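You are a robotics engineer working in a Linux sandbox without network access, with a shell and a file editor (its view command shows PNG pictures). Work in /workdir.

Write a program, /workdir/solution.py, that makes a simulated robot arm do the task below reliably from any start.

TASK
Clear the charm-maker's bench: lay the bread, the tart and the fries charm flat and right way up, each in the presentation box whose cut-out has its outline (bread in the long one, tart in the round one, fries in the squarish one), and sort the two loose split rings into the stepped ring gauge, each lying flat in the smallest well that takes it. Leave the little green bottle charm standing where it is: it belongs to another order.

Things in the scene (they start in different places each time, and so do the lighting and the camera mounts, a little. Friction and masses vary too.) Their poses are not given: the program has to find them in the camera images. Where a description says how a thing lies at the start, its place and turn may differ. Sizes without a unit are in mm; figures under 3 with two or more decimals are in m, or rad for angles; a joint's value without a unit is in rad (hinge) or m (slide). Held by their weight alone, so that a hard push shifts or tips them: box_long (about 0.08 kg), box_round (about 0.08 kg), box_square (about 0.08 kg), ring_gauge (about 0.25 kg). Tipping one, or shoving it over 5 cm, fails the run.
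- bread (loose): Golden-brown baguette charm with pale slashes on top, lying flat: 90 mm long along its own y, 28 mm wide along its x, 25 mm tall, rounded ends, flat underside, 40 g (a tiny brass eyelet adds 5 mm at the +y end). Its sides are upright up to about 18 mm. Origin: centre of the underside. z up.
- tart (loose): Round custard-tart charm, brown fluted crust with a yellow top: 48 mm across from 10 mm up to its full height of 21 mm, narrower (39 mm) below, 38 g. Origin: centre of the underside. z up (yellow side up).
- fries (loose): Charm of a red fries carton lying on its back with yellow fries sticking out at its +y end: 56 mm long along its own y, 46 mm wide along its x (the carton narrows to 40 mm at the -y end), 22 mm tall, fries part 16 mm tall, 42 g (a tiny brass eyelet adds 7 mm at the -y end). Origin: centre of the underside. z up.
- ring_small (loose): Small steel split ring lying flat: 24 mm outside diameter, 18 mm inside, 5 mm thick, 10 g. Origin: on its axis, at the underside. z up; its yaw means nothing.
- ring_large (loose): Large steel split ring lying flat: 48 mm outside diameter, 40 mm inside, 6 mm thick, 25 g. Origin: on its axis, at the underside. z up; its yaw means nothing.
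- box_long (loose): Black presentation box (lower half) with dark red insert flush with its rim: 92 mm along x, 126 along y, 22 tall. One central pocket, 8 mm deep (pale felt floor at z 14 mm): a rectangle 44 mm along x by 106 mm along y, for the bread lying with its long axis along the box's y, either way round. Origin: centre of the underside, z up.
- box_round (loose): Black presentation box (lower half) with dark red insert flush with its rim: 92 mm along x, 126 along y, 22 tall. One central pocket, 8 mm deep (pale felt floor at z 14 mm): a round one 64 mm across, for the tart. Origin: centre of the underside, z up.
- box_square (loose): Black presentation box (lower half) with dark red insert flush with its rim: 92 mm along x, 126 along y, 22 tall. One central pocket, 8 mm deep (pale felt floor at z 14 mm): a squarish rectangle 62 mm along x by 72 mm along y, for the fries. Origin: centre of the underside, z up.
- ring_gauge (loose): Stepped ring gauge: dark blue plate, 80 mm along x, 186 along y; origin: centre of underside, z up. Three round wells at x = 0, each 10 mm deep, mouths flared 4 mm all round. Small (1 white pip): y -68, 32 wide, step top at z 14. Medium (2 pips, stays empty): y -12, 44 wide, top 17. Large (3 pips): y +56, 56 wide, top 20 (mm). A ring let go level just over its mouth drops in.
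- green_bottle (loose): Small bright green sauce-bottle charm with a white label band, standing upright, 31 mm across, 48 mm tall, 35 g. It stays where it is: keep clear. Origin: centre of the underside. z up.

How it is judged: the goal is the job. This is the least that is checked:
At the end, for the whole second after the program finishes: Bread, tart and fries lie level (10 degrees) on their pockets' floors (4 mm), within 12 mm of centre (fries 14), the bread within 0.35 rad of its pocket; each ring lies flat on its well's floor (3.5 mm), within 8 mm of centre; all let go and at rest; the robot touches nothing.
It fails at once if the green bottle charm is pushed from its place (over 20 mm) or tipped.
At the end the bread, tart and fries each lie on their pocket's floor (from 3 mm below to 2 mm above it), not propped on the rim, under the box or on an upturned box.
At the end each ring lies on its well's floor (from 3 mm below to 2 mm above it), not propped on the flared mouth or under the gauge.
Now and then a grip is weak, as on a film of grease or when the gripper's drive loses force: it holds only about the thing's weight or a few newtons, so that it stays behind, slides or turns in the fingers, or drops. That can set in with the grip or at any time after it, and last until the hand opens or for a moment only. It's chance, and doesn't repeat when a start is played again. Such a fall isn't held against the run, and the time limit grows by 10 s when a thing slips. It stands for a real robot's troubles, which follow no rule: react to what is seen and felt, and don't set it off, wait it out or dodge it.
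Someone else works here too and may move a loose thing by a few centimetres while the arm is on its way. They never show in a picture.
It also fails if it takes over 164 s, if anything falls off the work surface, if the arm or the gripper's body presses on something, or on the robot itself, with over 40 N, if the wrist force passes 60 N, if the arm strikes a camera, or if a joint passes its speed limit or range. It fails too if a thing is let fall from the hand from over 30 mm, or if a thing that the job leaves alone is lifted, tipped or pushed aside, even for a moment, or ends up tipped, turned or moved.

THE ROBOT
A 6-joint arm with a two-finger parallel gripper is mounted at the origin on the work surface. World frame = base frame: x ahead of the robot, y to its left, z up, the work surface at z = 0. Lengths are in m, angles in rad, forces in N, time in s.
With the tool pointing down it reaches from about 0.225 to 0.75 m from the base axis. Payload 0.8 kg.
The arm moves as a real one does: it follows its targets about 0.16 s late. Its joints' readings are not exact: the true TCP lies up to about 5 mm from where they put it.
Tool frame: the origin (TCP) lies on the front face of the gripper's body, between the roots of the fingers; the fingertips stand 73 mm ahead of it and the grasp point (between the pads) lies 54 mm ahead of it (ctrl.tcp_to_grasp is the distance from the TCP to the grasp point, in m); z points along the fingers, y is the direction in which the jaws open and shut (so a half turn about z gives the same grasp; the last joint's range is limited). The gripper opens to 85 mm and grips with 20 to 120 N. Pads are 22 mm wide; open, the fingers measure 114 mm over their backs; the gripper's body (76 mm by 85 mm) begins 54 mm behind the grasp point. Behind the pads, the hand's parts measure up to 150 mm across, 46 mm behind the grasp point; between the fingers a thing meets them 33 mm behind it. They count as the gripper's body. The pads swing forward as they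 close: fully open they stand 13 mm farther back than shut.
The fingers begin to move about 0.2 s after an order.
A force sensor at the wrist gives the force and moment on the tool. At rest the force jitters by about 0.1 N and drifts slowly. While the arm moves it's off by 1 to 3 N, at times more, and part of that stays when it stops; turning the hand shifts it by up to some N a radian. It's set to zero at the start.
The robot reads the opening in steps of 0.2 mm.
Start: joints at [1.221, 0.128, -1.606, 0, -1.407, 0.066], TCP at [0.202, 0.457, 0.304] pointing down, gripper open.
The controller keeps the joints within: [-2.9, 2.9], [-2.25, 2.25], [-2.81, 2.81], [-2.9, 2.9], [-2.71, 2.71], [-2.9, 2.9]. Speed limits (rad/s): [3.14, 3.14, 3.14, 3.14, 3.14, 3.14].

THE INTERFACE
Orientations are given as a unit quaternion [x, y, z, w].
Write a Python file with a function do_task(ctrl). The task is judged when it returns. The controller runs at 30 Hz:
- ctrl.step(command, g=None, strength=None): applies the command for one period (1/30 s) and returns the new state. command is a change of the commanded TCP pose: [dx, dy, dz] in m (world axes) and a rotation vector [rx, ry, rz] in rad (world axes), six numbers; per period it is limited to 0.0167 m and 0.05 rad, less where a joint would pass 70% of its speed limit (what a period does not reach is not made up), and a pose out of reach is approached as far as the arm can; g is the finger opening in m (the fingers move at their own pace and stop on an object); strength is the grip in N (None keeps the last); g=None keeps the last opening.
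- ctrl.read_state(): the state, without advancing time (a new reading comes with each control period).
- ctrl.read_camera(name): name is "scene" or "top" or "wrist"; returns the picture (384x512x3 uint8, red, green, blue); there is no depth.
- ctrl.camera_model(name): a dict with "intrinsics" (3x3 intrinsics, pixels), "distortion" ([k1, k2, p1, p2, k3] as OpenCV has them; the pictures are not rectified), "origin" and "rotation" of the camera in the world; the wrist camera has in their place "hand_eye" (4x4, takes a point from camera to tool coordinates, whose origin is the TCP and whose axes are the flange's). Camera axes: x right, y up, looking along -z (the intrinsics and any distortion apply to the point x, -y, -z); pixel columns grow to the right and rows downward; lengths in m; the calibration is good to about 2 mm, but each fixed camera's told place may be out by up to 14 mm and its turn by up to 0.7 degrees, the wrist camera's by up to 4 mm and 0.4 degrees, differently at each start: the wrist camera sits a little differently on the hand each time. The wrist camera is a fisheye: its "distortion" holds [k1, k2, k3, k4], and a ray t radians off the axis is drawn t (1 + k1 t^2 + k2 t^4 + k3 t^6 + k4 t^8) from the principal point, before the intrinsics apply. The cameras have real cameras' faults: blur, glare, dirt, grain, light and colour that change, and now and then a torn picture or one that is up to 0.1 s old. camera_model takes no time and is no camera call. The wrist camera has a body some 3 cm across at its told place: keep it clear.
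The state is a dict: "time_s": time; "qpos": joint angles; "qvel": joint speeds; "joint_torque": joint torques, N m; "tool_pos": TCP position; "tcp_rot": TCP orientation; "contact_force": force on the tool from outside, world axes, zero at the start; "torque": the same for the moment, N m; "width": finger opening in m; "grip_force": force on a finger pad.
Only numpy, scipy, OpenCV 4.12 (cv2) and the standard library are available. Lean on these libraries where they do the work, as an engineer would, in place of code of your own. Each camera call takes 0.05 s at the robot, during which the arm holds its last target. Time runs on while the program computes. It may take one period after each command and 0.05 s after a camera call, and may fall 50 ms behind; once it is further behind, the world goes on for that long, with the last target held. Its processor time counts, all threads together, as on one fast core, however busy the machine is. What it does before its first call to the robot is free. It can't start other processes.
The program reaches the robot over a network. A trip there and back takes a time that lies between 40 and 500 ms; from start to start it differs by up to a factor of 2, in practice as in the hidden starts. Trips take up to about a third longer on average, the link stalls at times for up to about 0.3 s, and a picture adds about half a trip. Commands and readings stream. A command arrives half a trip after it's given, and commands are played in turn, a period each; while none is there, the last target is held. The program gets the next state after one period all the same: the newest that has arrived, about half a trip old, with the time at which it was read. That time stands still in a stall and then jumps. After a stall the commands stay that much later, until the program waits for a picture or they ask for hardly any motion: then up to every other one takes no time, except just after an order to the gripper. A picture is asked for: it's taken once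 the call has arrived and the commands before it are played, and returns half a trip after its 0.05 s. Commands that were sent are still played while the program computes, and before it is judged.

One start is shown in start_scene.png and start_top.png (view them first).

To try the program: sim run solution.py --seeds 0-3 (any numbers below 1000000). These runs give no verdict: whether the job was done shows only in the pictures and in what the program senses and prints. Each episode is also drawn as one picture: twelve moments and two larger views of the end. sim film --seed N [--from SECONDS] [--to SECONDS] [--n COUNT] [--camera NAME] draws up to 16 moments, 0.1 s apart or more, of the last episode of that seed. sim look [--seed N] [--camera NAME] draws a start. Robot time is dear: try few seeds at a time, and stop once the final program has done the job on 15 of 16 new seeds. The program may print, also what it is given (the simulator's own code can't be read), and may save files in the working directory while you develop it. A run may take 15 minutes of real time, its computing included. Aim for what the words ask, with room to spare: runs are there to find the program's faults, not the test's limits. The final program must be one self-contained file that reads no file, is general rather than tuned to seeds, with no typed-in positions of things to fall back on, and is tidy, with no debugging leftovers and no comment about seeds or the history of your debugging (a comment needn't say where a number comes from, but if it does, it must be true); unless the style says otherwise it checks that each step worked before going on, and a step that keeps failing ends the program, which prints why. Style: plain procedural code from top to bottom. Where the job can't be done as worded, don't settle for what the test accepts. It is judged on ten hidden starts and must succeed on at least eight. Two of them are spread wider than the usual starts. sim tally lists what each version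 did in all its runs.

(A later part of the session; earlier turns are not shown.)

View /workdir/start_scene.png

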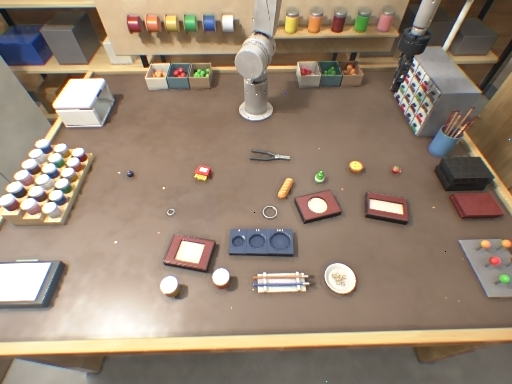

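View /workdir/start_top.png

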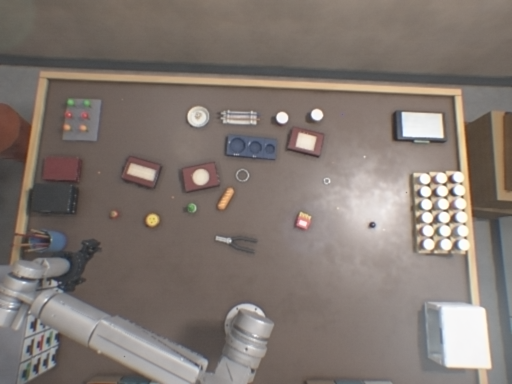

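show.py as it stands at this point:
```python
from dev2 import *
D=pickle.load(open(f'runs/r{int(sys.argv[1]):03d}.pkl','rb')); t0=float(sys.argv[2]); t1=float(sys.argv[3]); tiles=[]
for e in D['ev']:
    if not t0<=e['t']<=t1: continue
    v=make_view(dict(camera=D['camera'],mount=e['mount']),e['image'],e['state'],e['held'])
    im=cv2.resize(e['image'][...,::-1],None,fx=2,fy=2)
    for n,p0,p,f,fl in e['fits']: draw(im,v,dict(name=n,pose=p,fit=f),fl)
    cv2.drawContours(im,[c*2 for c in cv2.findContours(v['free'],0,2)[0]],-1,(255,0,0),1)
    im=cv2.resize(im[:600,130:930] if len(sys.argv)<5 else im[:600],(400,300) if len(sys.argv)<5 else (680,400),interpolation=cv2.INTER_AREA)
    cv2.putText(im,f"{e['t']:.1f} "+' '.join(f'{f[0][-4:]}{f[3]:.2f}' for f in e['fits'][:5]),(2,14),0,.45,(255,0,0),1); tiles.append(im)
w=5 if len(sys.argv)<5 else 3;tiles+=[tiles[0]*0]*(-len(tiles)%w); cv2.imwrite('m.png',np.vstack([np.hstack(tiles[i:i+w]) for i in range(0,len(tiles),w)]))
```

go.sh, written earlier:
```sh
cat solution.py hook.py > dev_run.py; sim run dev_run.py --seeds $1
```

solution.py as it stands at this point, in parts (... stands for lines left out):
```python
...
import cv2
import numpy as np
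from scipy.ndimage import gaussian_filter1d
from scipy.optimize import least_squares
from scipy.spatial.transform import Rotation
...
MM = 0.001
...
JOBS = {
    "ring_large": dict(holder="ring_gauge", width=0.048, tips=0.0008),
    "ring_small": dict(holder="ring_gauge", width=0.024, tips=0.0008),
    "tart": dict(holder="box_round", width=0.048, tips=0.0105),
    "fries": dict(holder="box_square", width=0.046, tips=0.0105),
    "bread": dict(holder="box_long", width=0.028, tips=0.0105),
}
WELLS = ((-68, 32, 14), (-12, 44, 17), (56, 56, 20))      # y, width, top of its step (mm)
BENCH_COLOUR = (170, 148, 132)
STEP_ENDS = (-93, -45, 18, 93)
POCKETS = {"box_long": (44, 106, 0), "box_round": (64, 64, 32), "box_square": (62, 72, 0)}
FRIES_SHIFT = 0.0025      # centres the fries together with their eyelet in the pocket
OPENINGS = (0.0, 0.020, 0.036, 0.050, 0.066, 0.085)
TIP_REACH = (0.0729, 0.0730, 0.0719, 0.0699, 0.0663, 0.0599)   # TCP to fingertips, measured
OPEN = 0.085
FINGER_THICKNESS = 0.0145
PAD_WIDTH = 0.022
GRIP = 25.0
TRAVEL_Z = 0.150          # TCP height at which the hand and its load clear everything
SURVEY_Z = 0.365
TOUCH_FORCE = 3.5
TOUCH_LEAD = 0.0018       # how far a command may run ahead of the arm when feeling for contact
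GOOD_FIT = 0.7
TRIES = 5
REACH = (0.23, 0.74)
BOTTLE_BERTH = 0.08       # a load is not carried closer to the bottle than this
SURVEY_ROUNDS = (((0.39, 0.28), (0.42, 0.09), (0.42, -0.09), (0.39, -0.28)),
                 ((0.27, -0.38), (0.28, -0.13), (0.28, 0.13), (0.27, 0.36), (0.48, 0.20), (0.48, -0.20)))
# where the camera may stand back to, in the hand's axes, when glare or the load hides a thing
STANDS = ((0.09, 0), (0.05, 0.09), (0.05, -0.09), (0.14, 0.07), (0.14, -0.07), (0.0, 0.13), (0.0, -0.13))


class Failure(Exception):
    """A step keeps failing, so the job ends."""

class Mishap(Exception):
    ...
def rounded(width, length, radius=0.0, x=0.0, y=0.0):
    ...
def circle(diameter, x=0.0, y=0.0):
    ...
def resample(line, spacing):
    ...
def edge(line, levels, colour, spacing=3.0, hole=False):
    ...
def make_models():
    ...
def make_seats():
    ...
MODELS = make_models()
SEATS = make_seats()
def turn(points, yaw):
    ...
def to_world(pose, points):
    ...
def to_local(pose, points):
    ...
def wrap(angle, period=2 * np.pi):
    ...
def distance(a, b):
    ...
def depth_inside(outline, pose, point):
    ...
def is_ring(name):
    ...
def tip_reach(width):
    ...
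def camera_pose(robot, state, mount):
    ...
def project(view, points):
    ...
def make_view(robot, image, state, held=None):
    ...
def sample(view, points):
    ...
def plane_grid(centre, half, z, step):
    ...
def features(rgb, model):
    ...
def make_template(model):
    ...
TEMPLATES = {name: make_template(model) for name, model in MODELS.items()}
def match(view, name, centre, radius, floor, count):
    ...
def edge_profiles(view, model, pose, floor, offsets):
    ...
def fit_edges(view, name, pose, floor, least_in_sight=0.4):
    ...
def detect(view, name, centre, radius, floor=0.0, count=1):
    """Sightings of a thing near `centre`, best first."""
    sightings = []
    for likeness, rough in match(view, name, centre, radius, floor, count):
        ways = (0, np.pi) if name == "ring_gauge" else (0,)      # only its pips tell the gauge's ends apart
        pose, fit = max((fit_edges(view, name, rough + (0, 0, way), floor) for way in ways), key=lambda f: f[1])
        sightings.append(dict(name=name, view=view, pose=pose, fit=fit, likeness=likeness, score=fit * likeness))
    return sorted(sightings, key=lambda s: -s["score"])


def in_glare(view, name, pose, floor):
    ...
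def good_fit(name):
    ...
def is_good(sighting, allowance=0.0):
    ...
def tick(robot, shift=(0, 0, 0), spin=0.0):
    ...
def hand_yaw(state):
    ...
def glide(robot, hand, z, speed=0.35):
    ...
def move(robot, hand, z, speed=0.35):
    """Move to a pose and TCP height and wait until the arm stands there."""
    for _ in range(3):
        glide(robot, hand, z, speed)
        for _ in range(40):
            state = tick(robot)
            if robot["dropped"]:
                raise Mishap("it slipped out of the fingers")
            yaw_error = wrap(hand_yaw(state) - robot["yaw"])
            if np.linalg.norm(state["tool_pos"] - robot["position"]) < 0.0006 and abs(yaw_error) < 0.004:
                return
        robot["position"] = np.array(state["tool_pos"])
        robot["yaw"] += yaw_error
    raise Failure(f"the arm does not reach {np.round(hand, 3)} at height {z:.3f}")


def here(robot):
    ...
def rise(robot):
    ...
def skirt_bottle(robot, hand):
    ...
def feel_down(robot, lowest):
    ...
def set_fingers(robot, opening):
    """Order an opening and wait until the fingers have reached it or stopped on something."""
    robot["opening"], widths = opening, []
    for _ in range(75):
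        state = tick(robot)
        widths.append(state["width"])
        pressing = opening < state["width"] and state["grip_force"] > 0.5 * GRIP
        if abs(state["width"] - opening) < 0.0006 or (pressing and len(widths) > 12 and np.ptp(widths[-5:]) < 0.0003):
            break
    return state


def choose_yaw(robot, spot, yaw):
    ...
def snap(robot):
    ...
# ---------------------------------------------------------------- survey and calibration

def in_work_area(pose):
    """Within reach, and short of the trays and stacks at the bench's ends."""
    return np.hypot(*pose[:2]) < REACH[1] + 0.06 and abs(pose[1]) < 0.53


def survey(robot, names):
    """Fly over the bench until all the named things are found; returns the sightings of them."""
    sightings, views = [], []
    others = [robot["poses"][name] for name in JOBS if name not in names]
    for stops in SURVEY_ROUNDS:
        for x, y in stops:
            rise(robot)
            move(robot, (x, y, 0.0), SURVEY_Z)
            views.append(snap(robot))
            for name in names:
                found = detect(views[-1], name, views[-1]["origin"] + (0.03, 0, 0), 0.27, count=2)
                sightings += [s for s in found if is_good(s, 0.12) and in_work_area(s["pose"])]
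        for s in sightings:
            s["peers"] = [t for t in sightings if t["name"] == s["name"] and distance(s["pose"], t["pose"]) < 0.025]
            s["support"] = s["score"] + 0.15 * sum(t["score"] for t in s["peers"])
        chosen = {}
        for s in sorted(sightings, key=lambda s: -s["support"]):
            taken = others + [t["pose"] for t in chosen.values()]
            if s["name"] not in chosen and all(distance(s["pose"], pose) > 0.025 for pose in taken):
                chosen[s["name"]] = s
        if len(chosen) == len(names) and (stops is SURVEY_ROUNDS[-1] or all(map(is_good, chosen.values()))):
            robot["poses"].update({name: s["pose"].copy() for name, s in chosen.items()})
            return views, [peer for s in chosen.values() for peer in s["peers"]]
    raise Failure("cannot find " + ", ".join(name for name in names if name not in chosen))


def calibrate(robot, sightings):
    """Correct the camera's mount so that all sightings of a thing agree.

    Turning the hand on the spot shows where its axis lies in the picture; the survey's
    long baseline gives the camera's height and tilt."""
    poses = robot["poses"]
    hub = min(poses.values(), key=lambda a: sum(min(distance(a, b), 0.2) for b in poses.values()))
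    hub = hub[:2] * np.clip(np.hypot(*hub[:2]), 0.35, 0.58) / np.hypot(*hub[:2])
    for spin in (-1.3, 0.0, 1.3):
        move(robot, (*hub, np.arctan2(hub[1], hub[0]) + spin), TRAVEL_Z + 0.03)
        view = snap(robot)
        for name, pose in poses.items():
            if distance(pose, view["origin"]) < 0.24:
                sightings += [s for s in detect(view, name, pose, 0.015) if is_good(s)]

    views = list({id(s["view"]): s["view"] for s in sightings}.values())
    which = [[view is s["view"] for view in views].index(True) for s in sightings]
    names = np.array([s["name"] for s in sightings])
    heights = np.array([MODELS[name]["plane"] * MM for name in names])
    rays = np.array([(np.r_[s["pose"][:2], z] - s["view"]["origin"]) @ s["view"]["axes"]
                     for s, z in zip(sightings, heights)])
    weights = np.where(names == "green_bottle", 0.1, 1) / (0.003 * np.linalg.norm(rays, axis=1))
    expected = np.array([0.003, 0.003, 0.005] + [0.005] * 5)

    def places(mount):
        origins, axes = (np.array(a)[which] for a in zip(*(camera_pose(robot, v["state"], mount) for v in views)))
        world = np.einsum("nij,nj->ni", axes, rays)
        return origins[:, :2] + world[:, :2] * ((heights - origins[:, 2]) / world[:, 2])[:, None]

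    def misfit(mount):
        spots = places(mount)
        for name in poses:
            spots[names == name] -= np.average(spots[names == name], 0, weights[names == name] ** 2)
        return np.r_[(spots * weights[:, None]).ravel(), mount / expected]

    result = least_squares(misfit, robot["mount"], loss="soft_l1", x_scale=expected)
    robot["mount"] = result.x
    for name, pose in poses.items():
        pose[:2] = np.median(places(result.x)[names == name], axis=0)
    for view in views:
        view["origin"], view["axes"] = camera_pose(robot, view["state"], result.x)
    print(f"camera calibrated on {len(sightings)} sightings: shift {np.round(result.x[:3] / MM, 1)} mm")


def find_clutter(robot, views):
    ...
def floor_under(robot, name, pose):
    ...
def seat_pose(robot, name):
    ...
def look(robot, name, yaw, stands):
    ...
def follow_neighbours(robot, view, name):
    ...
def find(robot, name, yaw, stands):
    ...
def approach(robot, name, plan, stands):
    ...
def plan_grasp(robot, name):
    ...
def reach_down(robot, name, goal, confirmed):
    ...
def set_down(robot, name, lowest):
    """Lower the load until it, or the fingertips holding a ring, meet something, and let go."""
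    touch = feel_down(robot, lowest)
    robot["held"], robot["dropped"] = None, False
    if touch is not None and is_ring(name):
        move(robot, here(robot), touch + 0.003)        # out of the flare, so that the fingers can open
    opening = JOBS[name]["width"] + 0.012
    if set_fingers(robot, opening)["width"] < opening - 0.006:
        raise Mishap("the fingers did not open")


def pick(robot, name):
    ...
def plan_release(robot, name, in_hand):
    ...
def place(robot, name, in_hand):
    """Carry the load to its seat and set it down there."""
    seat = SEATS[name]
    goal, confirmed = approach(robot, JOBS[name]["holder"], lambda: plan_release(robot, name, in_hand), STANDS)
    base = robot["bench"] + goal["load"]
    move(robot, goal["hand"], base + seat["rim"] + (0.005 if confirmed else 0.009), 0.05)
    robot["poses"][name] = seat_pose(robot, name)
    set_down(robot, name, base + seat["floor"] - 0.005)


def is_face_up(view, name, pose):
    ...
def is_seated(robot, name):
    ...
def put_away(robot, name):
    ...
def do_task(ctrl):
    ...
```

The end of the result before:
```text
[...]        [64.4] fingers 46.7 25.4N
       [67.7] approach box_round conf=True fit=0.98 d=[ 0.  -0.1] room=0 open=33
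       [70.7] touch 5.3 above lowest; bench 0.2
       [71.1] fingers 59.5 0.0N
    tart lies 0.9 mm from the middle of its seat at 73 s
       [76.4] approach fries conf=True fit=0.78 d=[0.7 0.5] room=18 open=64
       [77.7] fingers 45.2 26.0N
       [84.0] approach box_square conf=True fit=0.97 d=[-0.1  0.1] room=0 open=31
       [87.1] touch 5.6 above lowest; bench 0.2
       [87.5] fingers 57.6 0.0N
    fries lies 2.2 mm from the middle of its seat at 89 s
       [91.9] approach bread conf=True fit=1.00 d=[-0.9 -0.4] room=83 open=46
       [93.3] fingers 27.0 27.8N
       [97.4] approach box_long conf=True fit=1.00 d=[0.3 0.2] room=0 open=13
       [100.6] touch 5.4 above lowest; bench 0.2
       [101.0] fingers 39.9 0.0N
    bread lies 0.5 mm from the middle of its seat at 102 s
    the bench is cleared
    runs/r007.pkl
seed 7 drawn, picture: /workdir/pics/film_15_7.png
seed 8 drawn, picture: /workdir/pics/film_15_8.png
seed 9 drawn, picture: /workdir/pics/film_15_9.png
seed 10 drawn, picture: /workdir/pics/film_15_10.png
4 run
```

```bash
cd /workdir; python3 show.py 9 90 112; cp m.png ma.png; python3 - <<'E'
import pickle,numpy as np
np.set_printoptions(suppress=True,linewidth=200)
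L=np.array(pickle.load(open(f'runs/r009.pkl','rb'))['log']); print(np.round(L[(L[:,0]>97)&(L[:,0]<106)][::5][:,[0,3,6,7,8,9]]*[1,1e3,1e3,1,1e3,1],1))
for e in pickle.load(open('runs/r010.pkl','rb'))['ev'][:10]: print(e['t'],[(f[0][-5:],f[2][:2].round(2).tolist(),round(f[3],2)) for f in e['fits'] if f[3]>.57])
E
sim film --seed 7 --from 97 --to 107 --n 12 --camera wrist; python3 show.py 10 0 38 w
```

View /workdir/ma.png

View /workdir/m.png

```text
[[ 97.  150.  150.1  -0.7  27.7  11.6]
 [ 97.2 150.  149.9  -1.2  27.7  11.6]
 [ 97.3 146.6 150.   -0.6  27.7  11.6]
 [ 97.5 126.5 149.8  -0.7  27.7  11.6]
 [ 97.7 123.1 141.4  -0.1  27.7  11.6]
 [ 97.8 123.1 124.5  -1.1  27.7  11.6]
 [ 98.2 123.1 123.1  -0.5  27.7  11.6]
 [ 98.4 118.2 123.1  -0.5  27.7  11.6]
 [ 98.6 111.  121.7  -0.3  27.7  11.6]
 [ 98.7 110.1 116.8  -0.4  27.7  11.6]
 [ 98.9 110.1 111.6  -1.1  27.7  11.6]
 [ 99.1 110.1 110.1  -0.6  27.7  11.6]
 [ 99.2 108.9 110.1  -0.6  27.7  11.6]
 [ 99.4 108.3 110.   -0.5  27.7  11.6]
 [ 99.6 106.9 108.6  -0.7  27.7  11.6]
 [ 99.7 106.3 107.8  -0.5  27.7  11.6]
 [ 99.9 105.  106.7  -0.5  27.7  11.6]
 [100.1 104.2 105.7  -0.4  27.7  11.6]
 [100.2 103.1 104.7  -0.6  27.7  11.6]
 [100.4 102.1 103.7  -0.6  27.7  11.6]
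 [100.6 101.2 102.8  -0.6  27.7  11.6]
 [100.7 100.1 101.7  -0.5  27.7  11.6]
 [100.9  99.2 100.8  -0.5  27.7  11.6]
 [101.1  98.1  99.7  -0.5  27.7  11.6]
 [101.2  97.2  98.8  -0.4  27.7  11.6]
 [101.4  96.2  97.8  -0.5  27.7  11.6]
 [101.6  95.2  96.9   1.2  27.7  11.9]
 [101.7  94.4  96.    1.2  27.7  12.4]
 [101.9  93.5  95.1   1.3  27.7  12.4]
 [102.1  92.6  94.1   1.2  27.7  11.6]
 [102.2  92.1  93.1   1.2  27.7  11.6]
 [102.4  92.1  92.3   1.3  27.7  11.6]
 [102.6  92.1  92.1   1.4  27.7  11.6]
 [102.7  92.1  91.9  -1.1  32.1  24.8]
 [102.9  92.1  91.8   1.4  32.3  24.6]
 [103.   92.1  91.8   1.3  32.3  24.6]
 [103.2  92.1  91.8   1.3  32.3  24.6]
 [103.4  92.1  91.8   1.3  32.3  24.6]
 [103.6  92.1  91.8   1.3  32.3  24.6]
 [103.7  92.1  91.8   1.4  32.3  24.6]
 [103.9  92.1  91.8   1.3  32.3  24.6]
 [104.   92.1  91.8   1.4  32.3  24.6]
 [104.2  92.1  91.8   1.3  32.3  24.6]
 [104.4  92.1  91.8   1.3  32.3  24.6]
 [104.6  92.1  91.8   1.3  32.3  24.6]
 [104.7  92.1  91.8   1.4  32.3  24.6]
 [104.9  92.9  91.8   1.5  32.3  24.6]
 [105.  114.9  91.8   1.3  32.3  24.6]
 [105.2 143.2  98.8  -2.3  32.3  24.5]
 [105.4 150.  126.5  -1.1  32.3  24.5]
 [105.5 150.  146.5  -0.8  32.3  24.5]
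 [105.7 150.  149.8  -0.9  32.3  24.5]
 [105.9 150.  149.6  -0.9  32.3  24.5]]
1.8917 [('_long', [0.52, 0.05], 0.8), ('round', [0.53, 0.22], 0.63), ('quare', [0.53, 0.22], 1.0), ('tart', [0.39, 0.28], 0.61), ('small', [0.32, 0.28], 1.0)]
3.9833 [('_long', [0.52, 0.05], 0.93), ('round', [0.65, -0.02], 0.95), ('round', [0.53, 0.22], 0.63), ('quare', [0.53, 0.22], 1.0), ('tart', [0.39, 0.28], 0.88), ('fries', [0.4, 0.14], 0.82), ('small', [0.32, 0.28], 1.0), ('ottle', [0.42, -0.08], 1.0)]
6.1583 [('_long', [0.52, 0.05], 0.98), ('round', [0.66, -0.02], 0.99), ('gauge', [0.6, -0.25], 0.94), ('gauge', [0.6, -0.24], 0.71), ('bread', [0.42, -0.3], 0.63), ('fries', [0.4, 0.14], 0.97), ('ottle', [0.43, -0.08], 0.96)]
8.2167 [('gauge', [0.6, -0.25], 0.99), ('gauge', [0.6, -0.25], 0.74), ('bread', [0.43, -0.3], 0.86), ('ottle', [0.43, -0.08], 0.82)]
10.1333 [('bread', [0.43, -0.3], 1.0), ('large', [0.35, -0.38], 1.0), ('ottle', [0.42, -0.28], 0.57)]
12.7667 [('_long', [0.53, 0.05], 0.99), ('round', [0.53, 0.05], 0.58), ('bread', [0.43, -0.3], 0.99), ('fries', [0.41, 0.14], 0.96), ('large', [0.35, -0.38], 1.0), ('ottle', [0.43, -0.08], 1.0), ('ottle', [0.42, -0.27], 0.68)]
15.1417 [('_long', [0.52, 0.05], 0.95), ('round', [0.53, 0.22], 0.63), ('quare', [0.53, 0.22], 0.99), ('tart', [0.39, 0.28], 1.0), ('fries', [0.4, 0.14], 0.96), ('small', [0.32, 0.28], 1.0), ('ottle', [0.42, -0.08], 0.86)]
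17.6 [('round', [0.52, 0.22], 0.64), ('quare', [0.52, 0.22], 0.98), ('tart', [0.39, 0.28], 0.96), ('fries', [0.4, 0.14], 0.96), ('small', [0.32, 0.28], 1.0)]
20.45 [('_long', [0.52, 0.05], 0.92), ('round', [0.65, -0.02], 0.93), ('round', [0.53, 0.22], 0.69), ('quare', [0.53, 0.22], 0.99), ('tart', [0.39, 0.28], 1.0), ('fries', [0.4, 0.14], 0.79), ('small', [0.32, 0.28], 1.0)]
23.3917 [('_long', [0.52, 0.05], 0.95), ('round', [0.66, -0.02], 0.97), ('gauge', [0.6, -0.25], 0.97), ('gauge', [0.6, -0.24], 0.81), ('bread', [0.42, -0.3], 0.83), ('ottle', [0.43, -0.08], 0.82)]
picture: /workdir/pics/part_0_7.png
```

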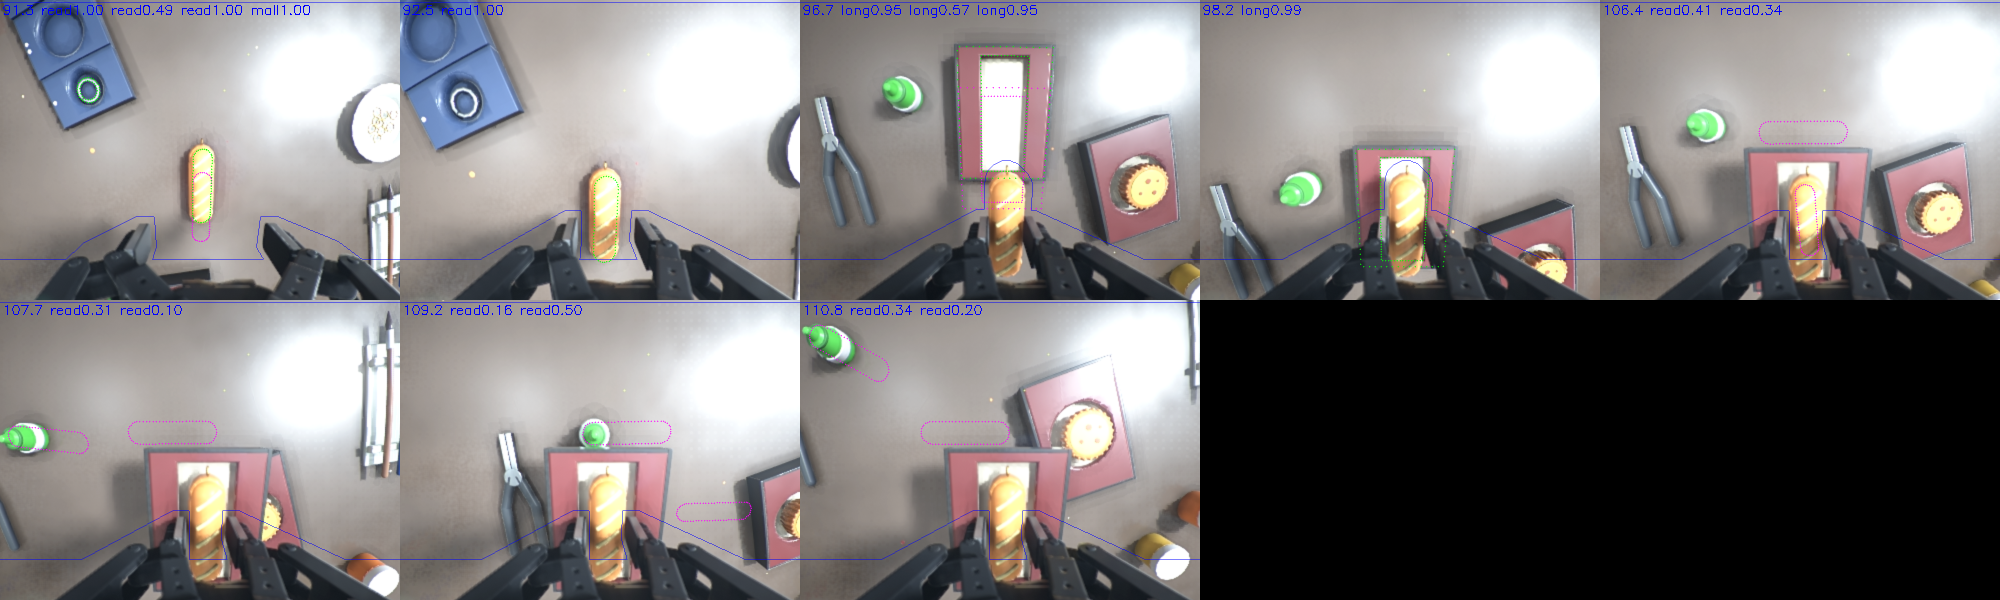

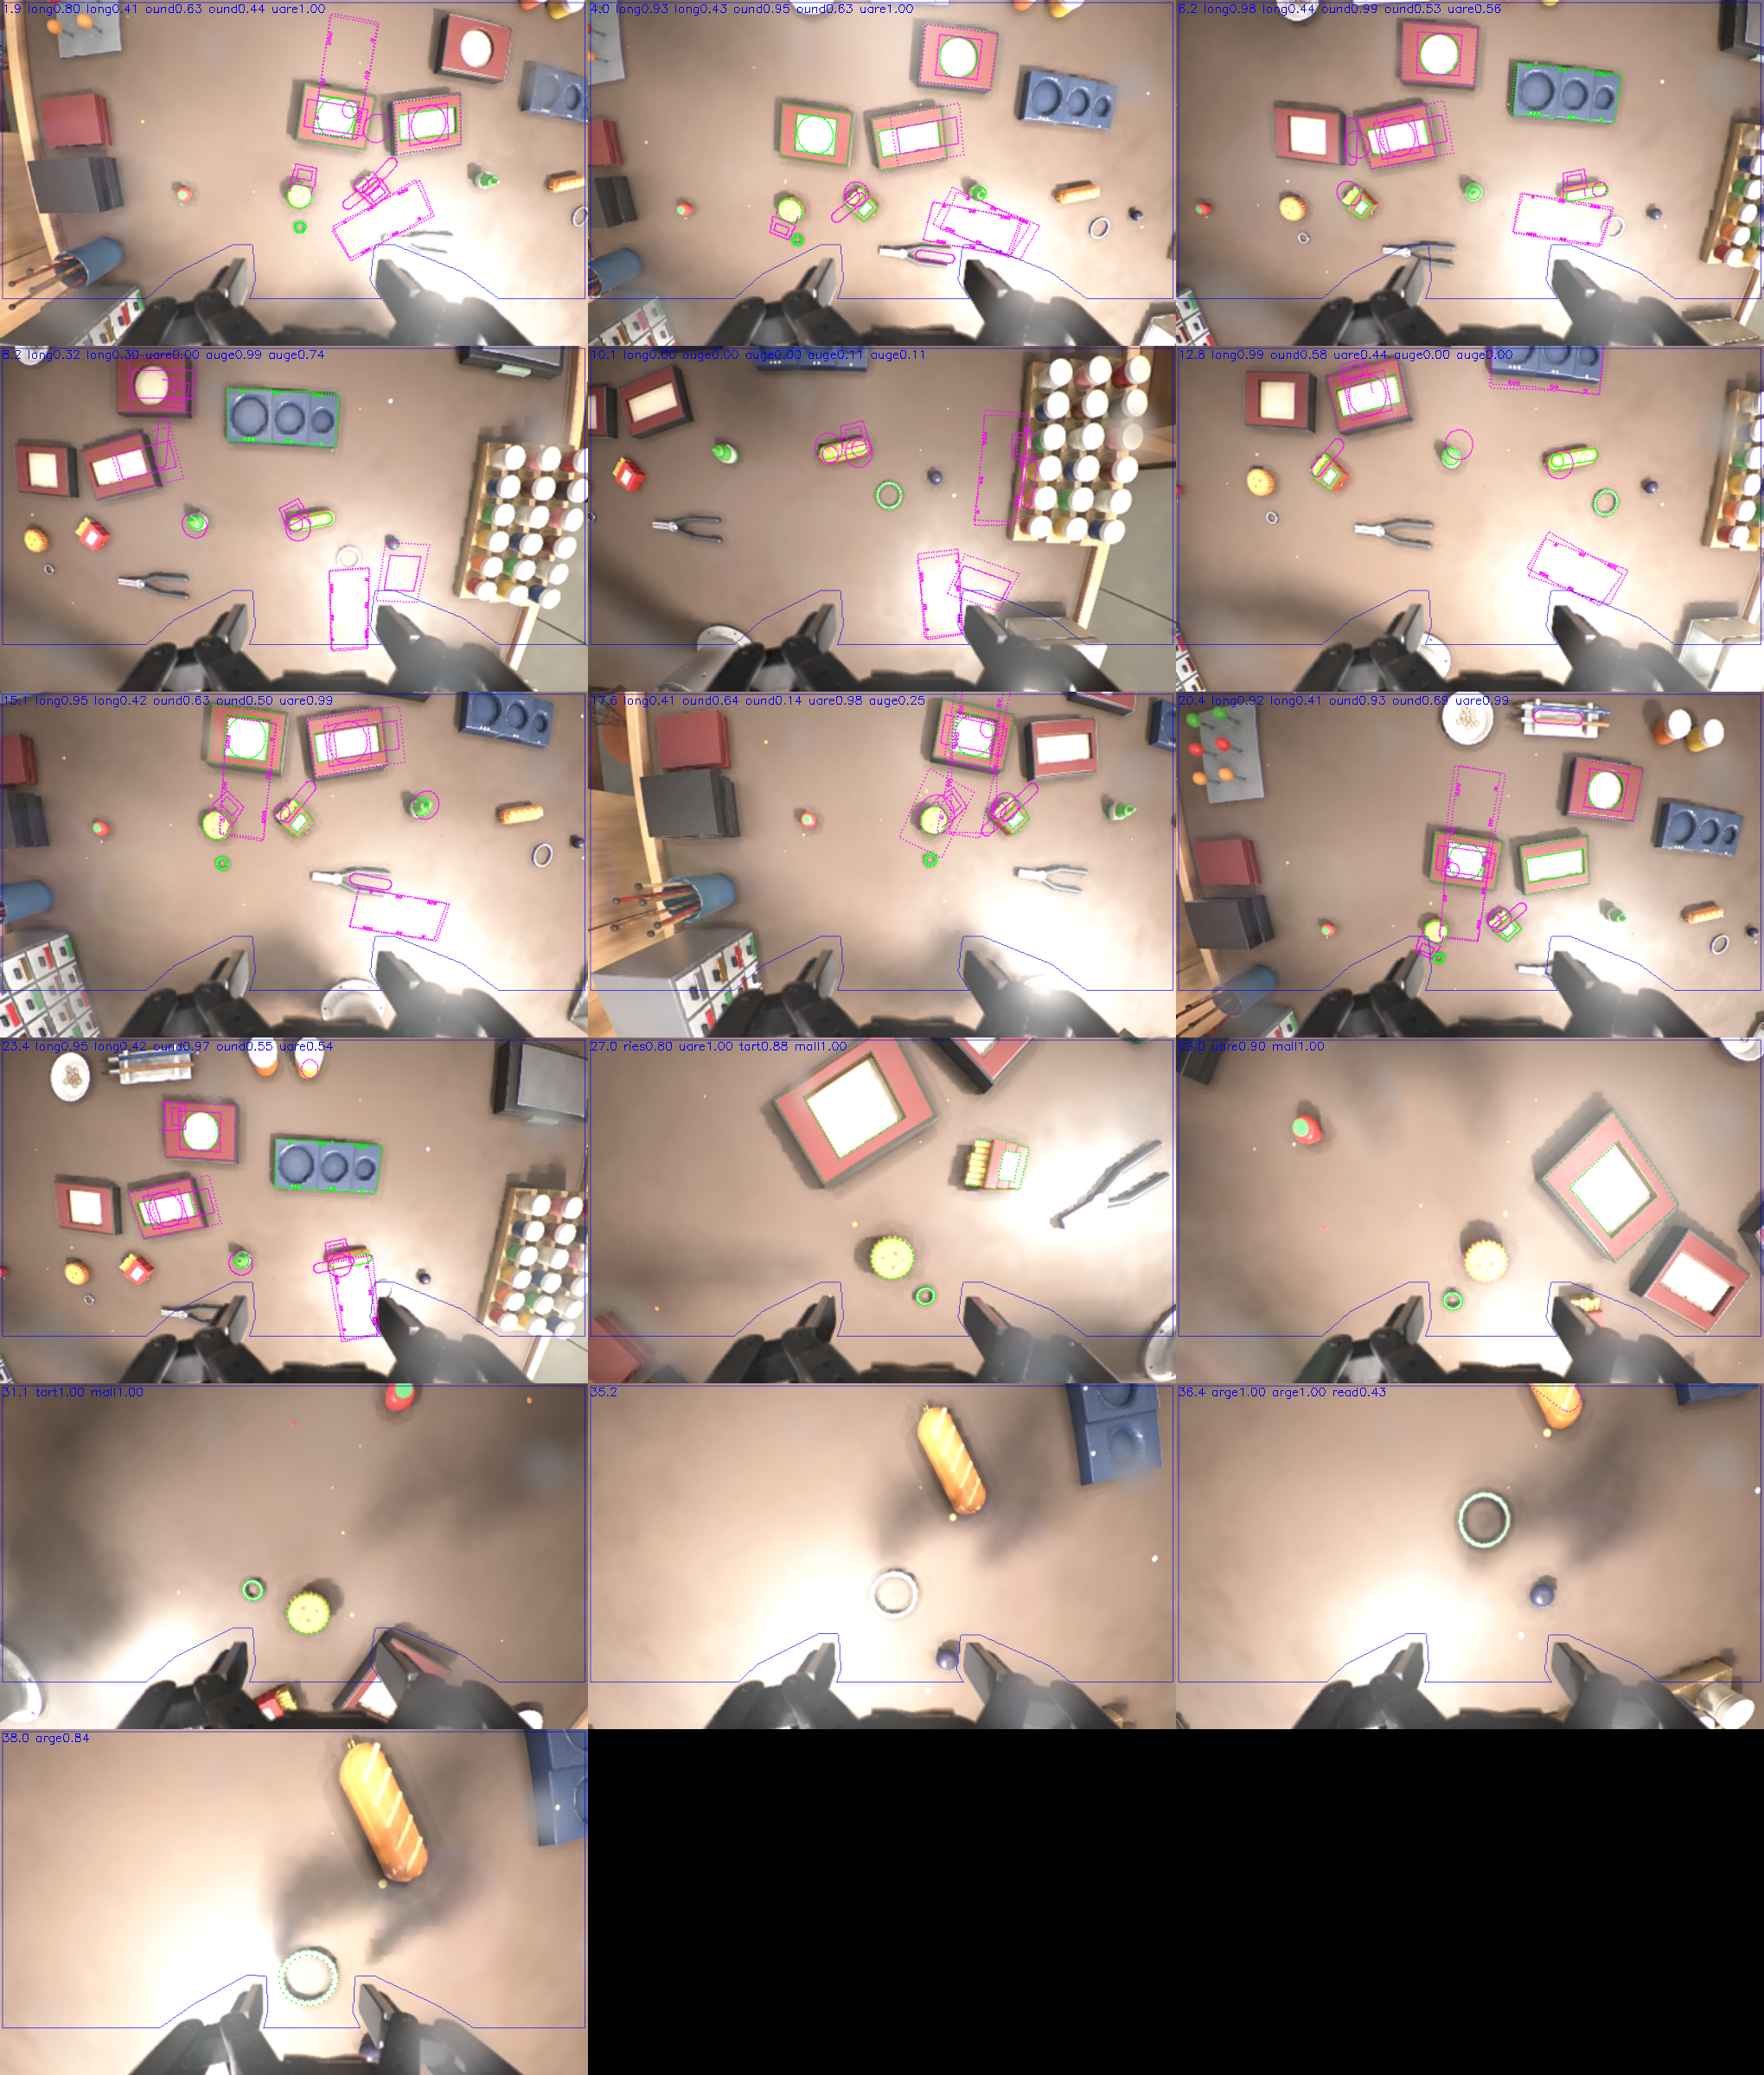

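```bash
cd /workdir; python3 - <<'E'
s=open('solution.py').read()
def rep(a,b):
    global s
    assert s.count(a)==1,(s.count(a),a); s=s.replace(a,b)
rep('''    if set_fingers(robot, opening)["width"] < opening - 0.006:
        raise Mishap("the fingers did not open")
''','''    for _ in range(3):
        if set_fingers(robot, opening)["width"] > opening - 0.002:
            return
        set_fingers(robot, robot["state"]["width"] - 0.002)      # wedged against a rim: ease off and rise
        move(robot, here(robot), robot["position"][2] + 0.004)
    raise Failure(f"the fingers cannot let go of {name}")
''')
rep('''    set_down(robot, name, base + seat["floor"] - 0.005)
''','''    # A weakly held charm gives way without being felt, and the fingertips must not follow it into the pocket.
    set_down(robot, name, base + seat["floor"] - (0.0 if is_ring(name) else 0.0012))
''')
rep("for _ in range(75):","for _ in range(45):")
a=s.index("SURVEY_ROUNDS =");b=s.index("# where the camera may")
s=s[:a]+'''SURVEY_STOPS = ((0.39, 0.28), (0.42, 0.09), (0.42, -0.09), (0.39, -0.28))
EXTRA_STOPS = ((0.27, -0.36), (0.28, -0.13), (0.28, 0.13), (0.27, 0.36), (0.48, 0.20), (0.48, -0.20))
'''+s[b:]
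a=s.index("def survey(");b=s.index("def calibrate(")
s=s[:a]+'''def choose_sightings(sightings, taken):
    """For each thing the sighting that others best agree with; no two things share a spot."""
    for s in sightings:
        s["peers"] = [t for t in sightings if t["name"] == s["name"] and distance(s["pose"], t["pose"]) < 0.025]
    chosen = {}
    for s in sorted(sightings, key=lambda s: -s["score"] - 0.15 * sum(t["score"] for t in s["peers"])):
        spots = taken + [t["pose"] for t in chosen.values()]
        if s["name"] not in chosen and all(distance(s["pose"], spot) > 0.025 for spot in spots):
            chosen[s["name"]] = s
    return chosen


def survey(robot, names):
    """Fly over the bench until all the named things are found. Returns the views and the sightings."""
    sightings, views, wanted = [], [], names
    taken = [robot["poses"][name] for name in JOBS if name not in names]
    for x, y in SURVEY_STOPS + EXTRA_STOPS:
        rise(robot)
        move(robot, (x, y, 0.0), SURVEY_Z)
        views.append(snap(robot))
        for name in wanted:
            found = detect(views[-1], name, views[-1]["origin"] + (0.02, 0, 0), 0.29, count=2)
            sightings += [s for s in found if is_good(s, 0.12) and in_work_area(s["pose"])]
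        chosen = choose_sightings(sightings, taken)
        if len(views) >= len(SURVEY_STOPS):
            wanted = [name for name in names if name not in chosen or not is_good(chosen[name])]
            if not wanted:
                break
    if len(chosen) < len(names):
        raise Failure("cannot find " + ", ".join(name for name in names if name not in chosen))
    robot["poses"].update({name: s["pose"].copy() for name, s in chosen.items()})
    return views, [peer for s in chosen.values() for peer in s["peers"]]


'''+s[b:]
rep('''        ways = (0, np.pi) if name == "ring_gauge" else (0,)      # only its pips tell the gauge's ends apart
        pose, fit = max((fit_edges(view, name, rough + (0, 0, way), floor) for way in ways), key=lambda f: f[1])
''','''        pose, fit = fit_edges(view, name, rough, floor)
        if name == "ring_gauge":      # only its pips tell its ends apart, and they must do so clearly
            ways = (pose, fit), fit_edges(view, name, rough + (0, 0, np.pi), floor)
            (_, worse), (pose, fit) = sorted(ways, key=lambda way: way[1])
            fit = fit if fit > worse + 0.08 else min(fit, GOOD_FIT - 0.05)
''')
open('solution.py','w').write(s)
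E
sh go.sh 11-14 | grep -v -e touch -e fingers' [0-9]' -e conf=True| cut -c1-200
```

```text
seed 11: ran (104.21 s, 3.66 s of it while the program computed)
  peaks (forces smoothed over 0.04 s; joint_speed as a share of its limit): {'wrist_N': 11.08, 'joint_speed': 0.5}
  printed:
    camera calibrated on 36 sightings: shift [ 4.9 -1.1 -0. ] mm
       [16.2] [ 4.9 -1.1 -0.   2.3  1.8 -2.8 -7.4  2.6] {'box_long': [0.504, 0.137, 2.866], 'box_square': [0.659, -0.054, 0.013], 'ring_large': [0.523, -0.169, 0.0], 'green_bottle': [0.403, -0.168, 0.
    ring_large lies 0.3 mm from the middle of its seat at 34 s
    ring_small lies 0.4 mm from the middle of its seat at 50 s
    tart lies 1.4 mm from the middle of its seat at 64 s
    fries lies 1.9 mm from the middle of its seat at 84 s
    bread lies 0.4 mm from the middle of its seat at 103 s
    the bench is cleared
    runs/r014.pkl
seed 12: ran (98.84 s, 3.18 s of it while the program computed)
  peaks (forces smoothed over 0.04 s; joint_speed as a share of its limit): {'wrist_N': 16.07, 'joint_speed': 0.46}
  printed:
    camera calibrated on 36 sightings: shift [1.3 0.2 3.5] mm
       [15.9] [ 1.3  0.2  3.5 -2.7 -1.1 -3.2 -9.7  1.2] {'bread': [0.519, 0.203, 0.865], 'tart': [0.436, 0.156, 0.0], 'box_long': [0.519, 0.037, 2.953], 'fries': [0.452, -0.273, 2.996], 'ring_small': 
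    ring_large lies 0.7 mm from the middle of its seat at 33 s
    ring_small lies 1.2 mm from the middle of its seat at 49 s
    tart lies 0.6 mm from the middle of its seat at 68 s
    fries lies 2.5 mm from the middle of its seat at 84 s
    bread lies 0.4 mm from the middle of its seat at 97 s
    the bench is cleared
    runs/r012.pkl
seed 13: ran (93.92 s, 3.43 s of it while the program computed)
  peaks (forces smoothed over 0.04 s; joint_speed as a share of its limit): {'wrist_N': 11.51, 'joint_speed': 0.49}; upsets: ['bread was moved 32 mm at 10.2 s']
  printed:
    camera calibrated on 33 sightings: shift [ 3.1 -2.3  2.4] mm
       [15.3] [ 3.1 -2.3  2.4 -0.3 -5.5  0.1 -8.1  3.3] {'tart': [0.492, -0.14, 0.0], 'box_round': [0.629, -0.113, 2.848], 'green_bottle': [0.414, 0.154, 0.0], 'box_square': [0.535, 0.164, 0.192], 'bo
    ring_large lies 0.4 mm from the middle of its seat at 34 s
    ring_small lies 1.4 mm from the middle of its seat at 51 s
    tart lies 0.1 mm from the middle of its seat at 65 s
    fries lies 2.4 mm from the middle of its seat at 79 s
    bread lies 0.8 mm from the middle of its seat at 93 s
    the bench is cleared
    runs/r011.pkl
seed 14: ran (99.92 s, 3.13 s of it while the program computed)
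  peaks (forces smoothed over 0.04 s; joint_speed as a share of its limit): {'wrist_N': 14.95, 'joint_speed': 0.52}
  printed:
    camera calibrated on 31 sightings: shift [ 4.1 -0.7  2. ] mm
       [14.9] [ 4.1 -0.7  2.  -1.4 -1.6 -2.4 -8.5  2. ] {'green_bottle': [0.49, 0.07, 0.0], 'tart': [0.529, -0.173, 0.0], 'ring_large': [0.418, 0.081, 0.0], 'box_round': [0.482, 0.223, 0.136], 'bread'
    ring_large lies 1.9 mm from the middle of its seat at 32 s
    ring_small lies 2.3 mm from the middle of its seat at 48 s
    tart lies 1.5 mm from the middle of its seat at 63 s
    fries lies 2.4 mm from the middle of its seat at 82 s
    bread lies 0.3 mm from the middle of its seat at 99 s
    the bench is cleared
    runs/r013.pkl
seed 11 drawn, picture: /workdir/pics/film_19_11.png
seed 12 drawn, picture: /workdir/pics/film_19_12.png
seed 13 drawn, picture: /workdir/pics/film_19_13.png
seed 14 drawn, picture: /workdir/pics/film_19_14.png
4 run
```

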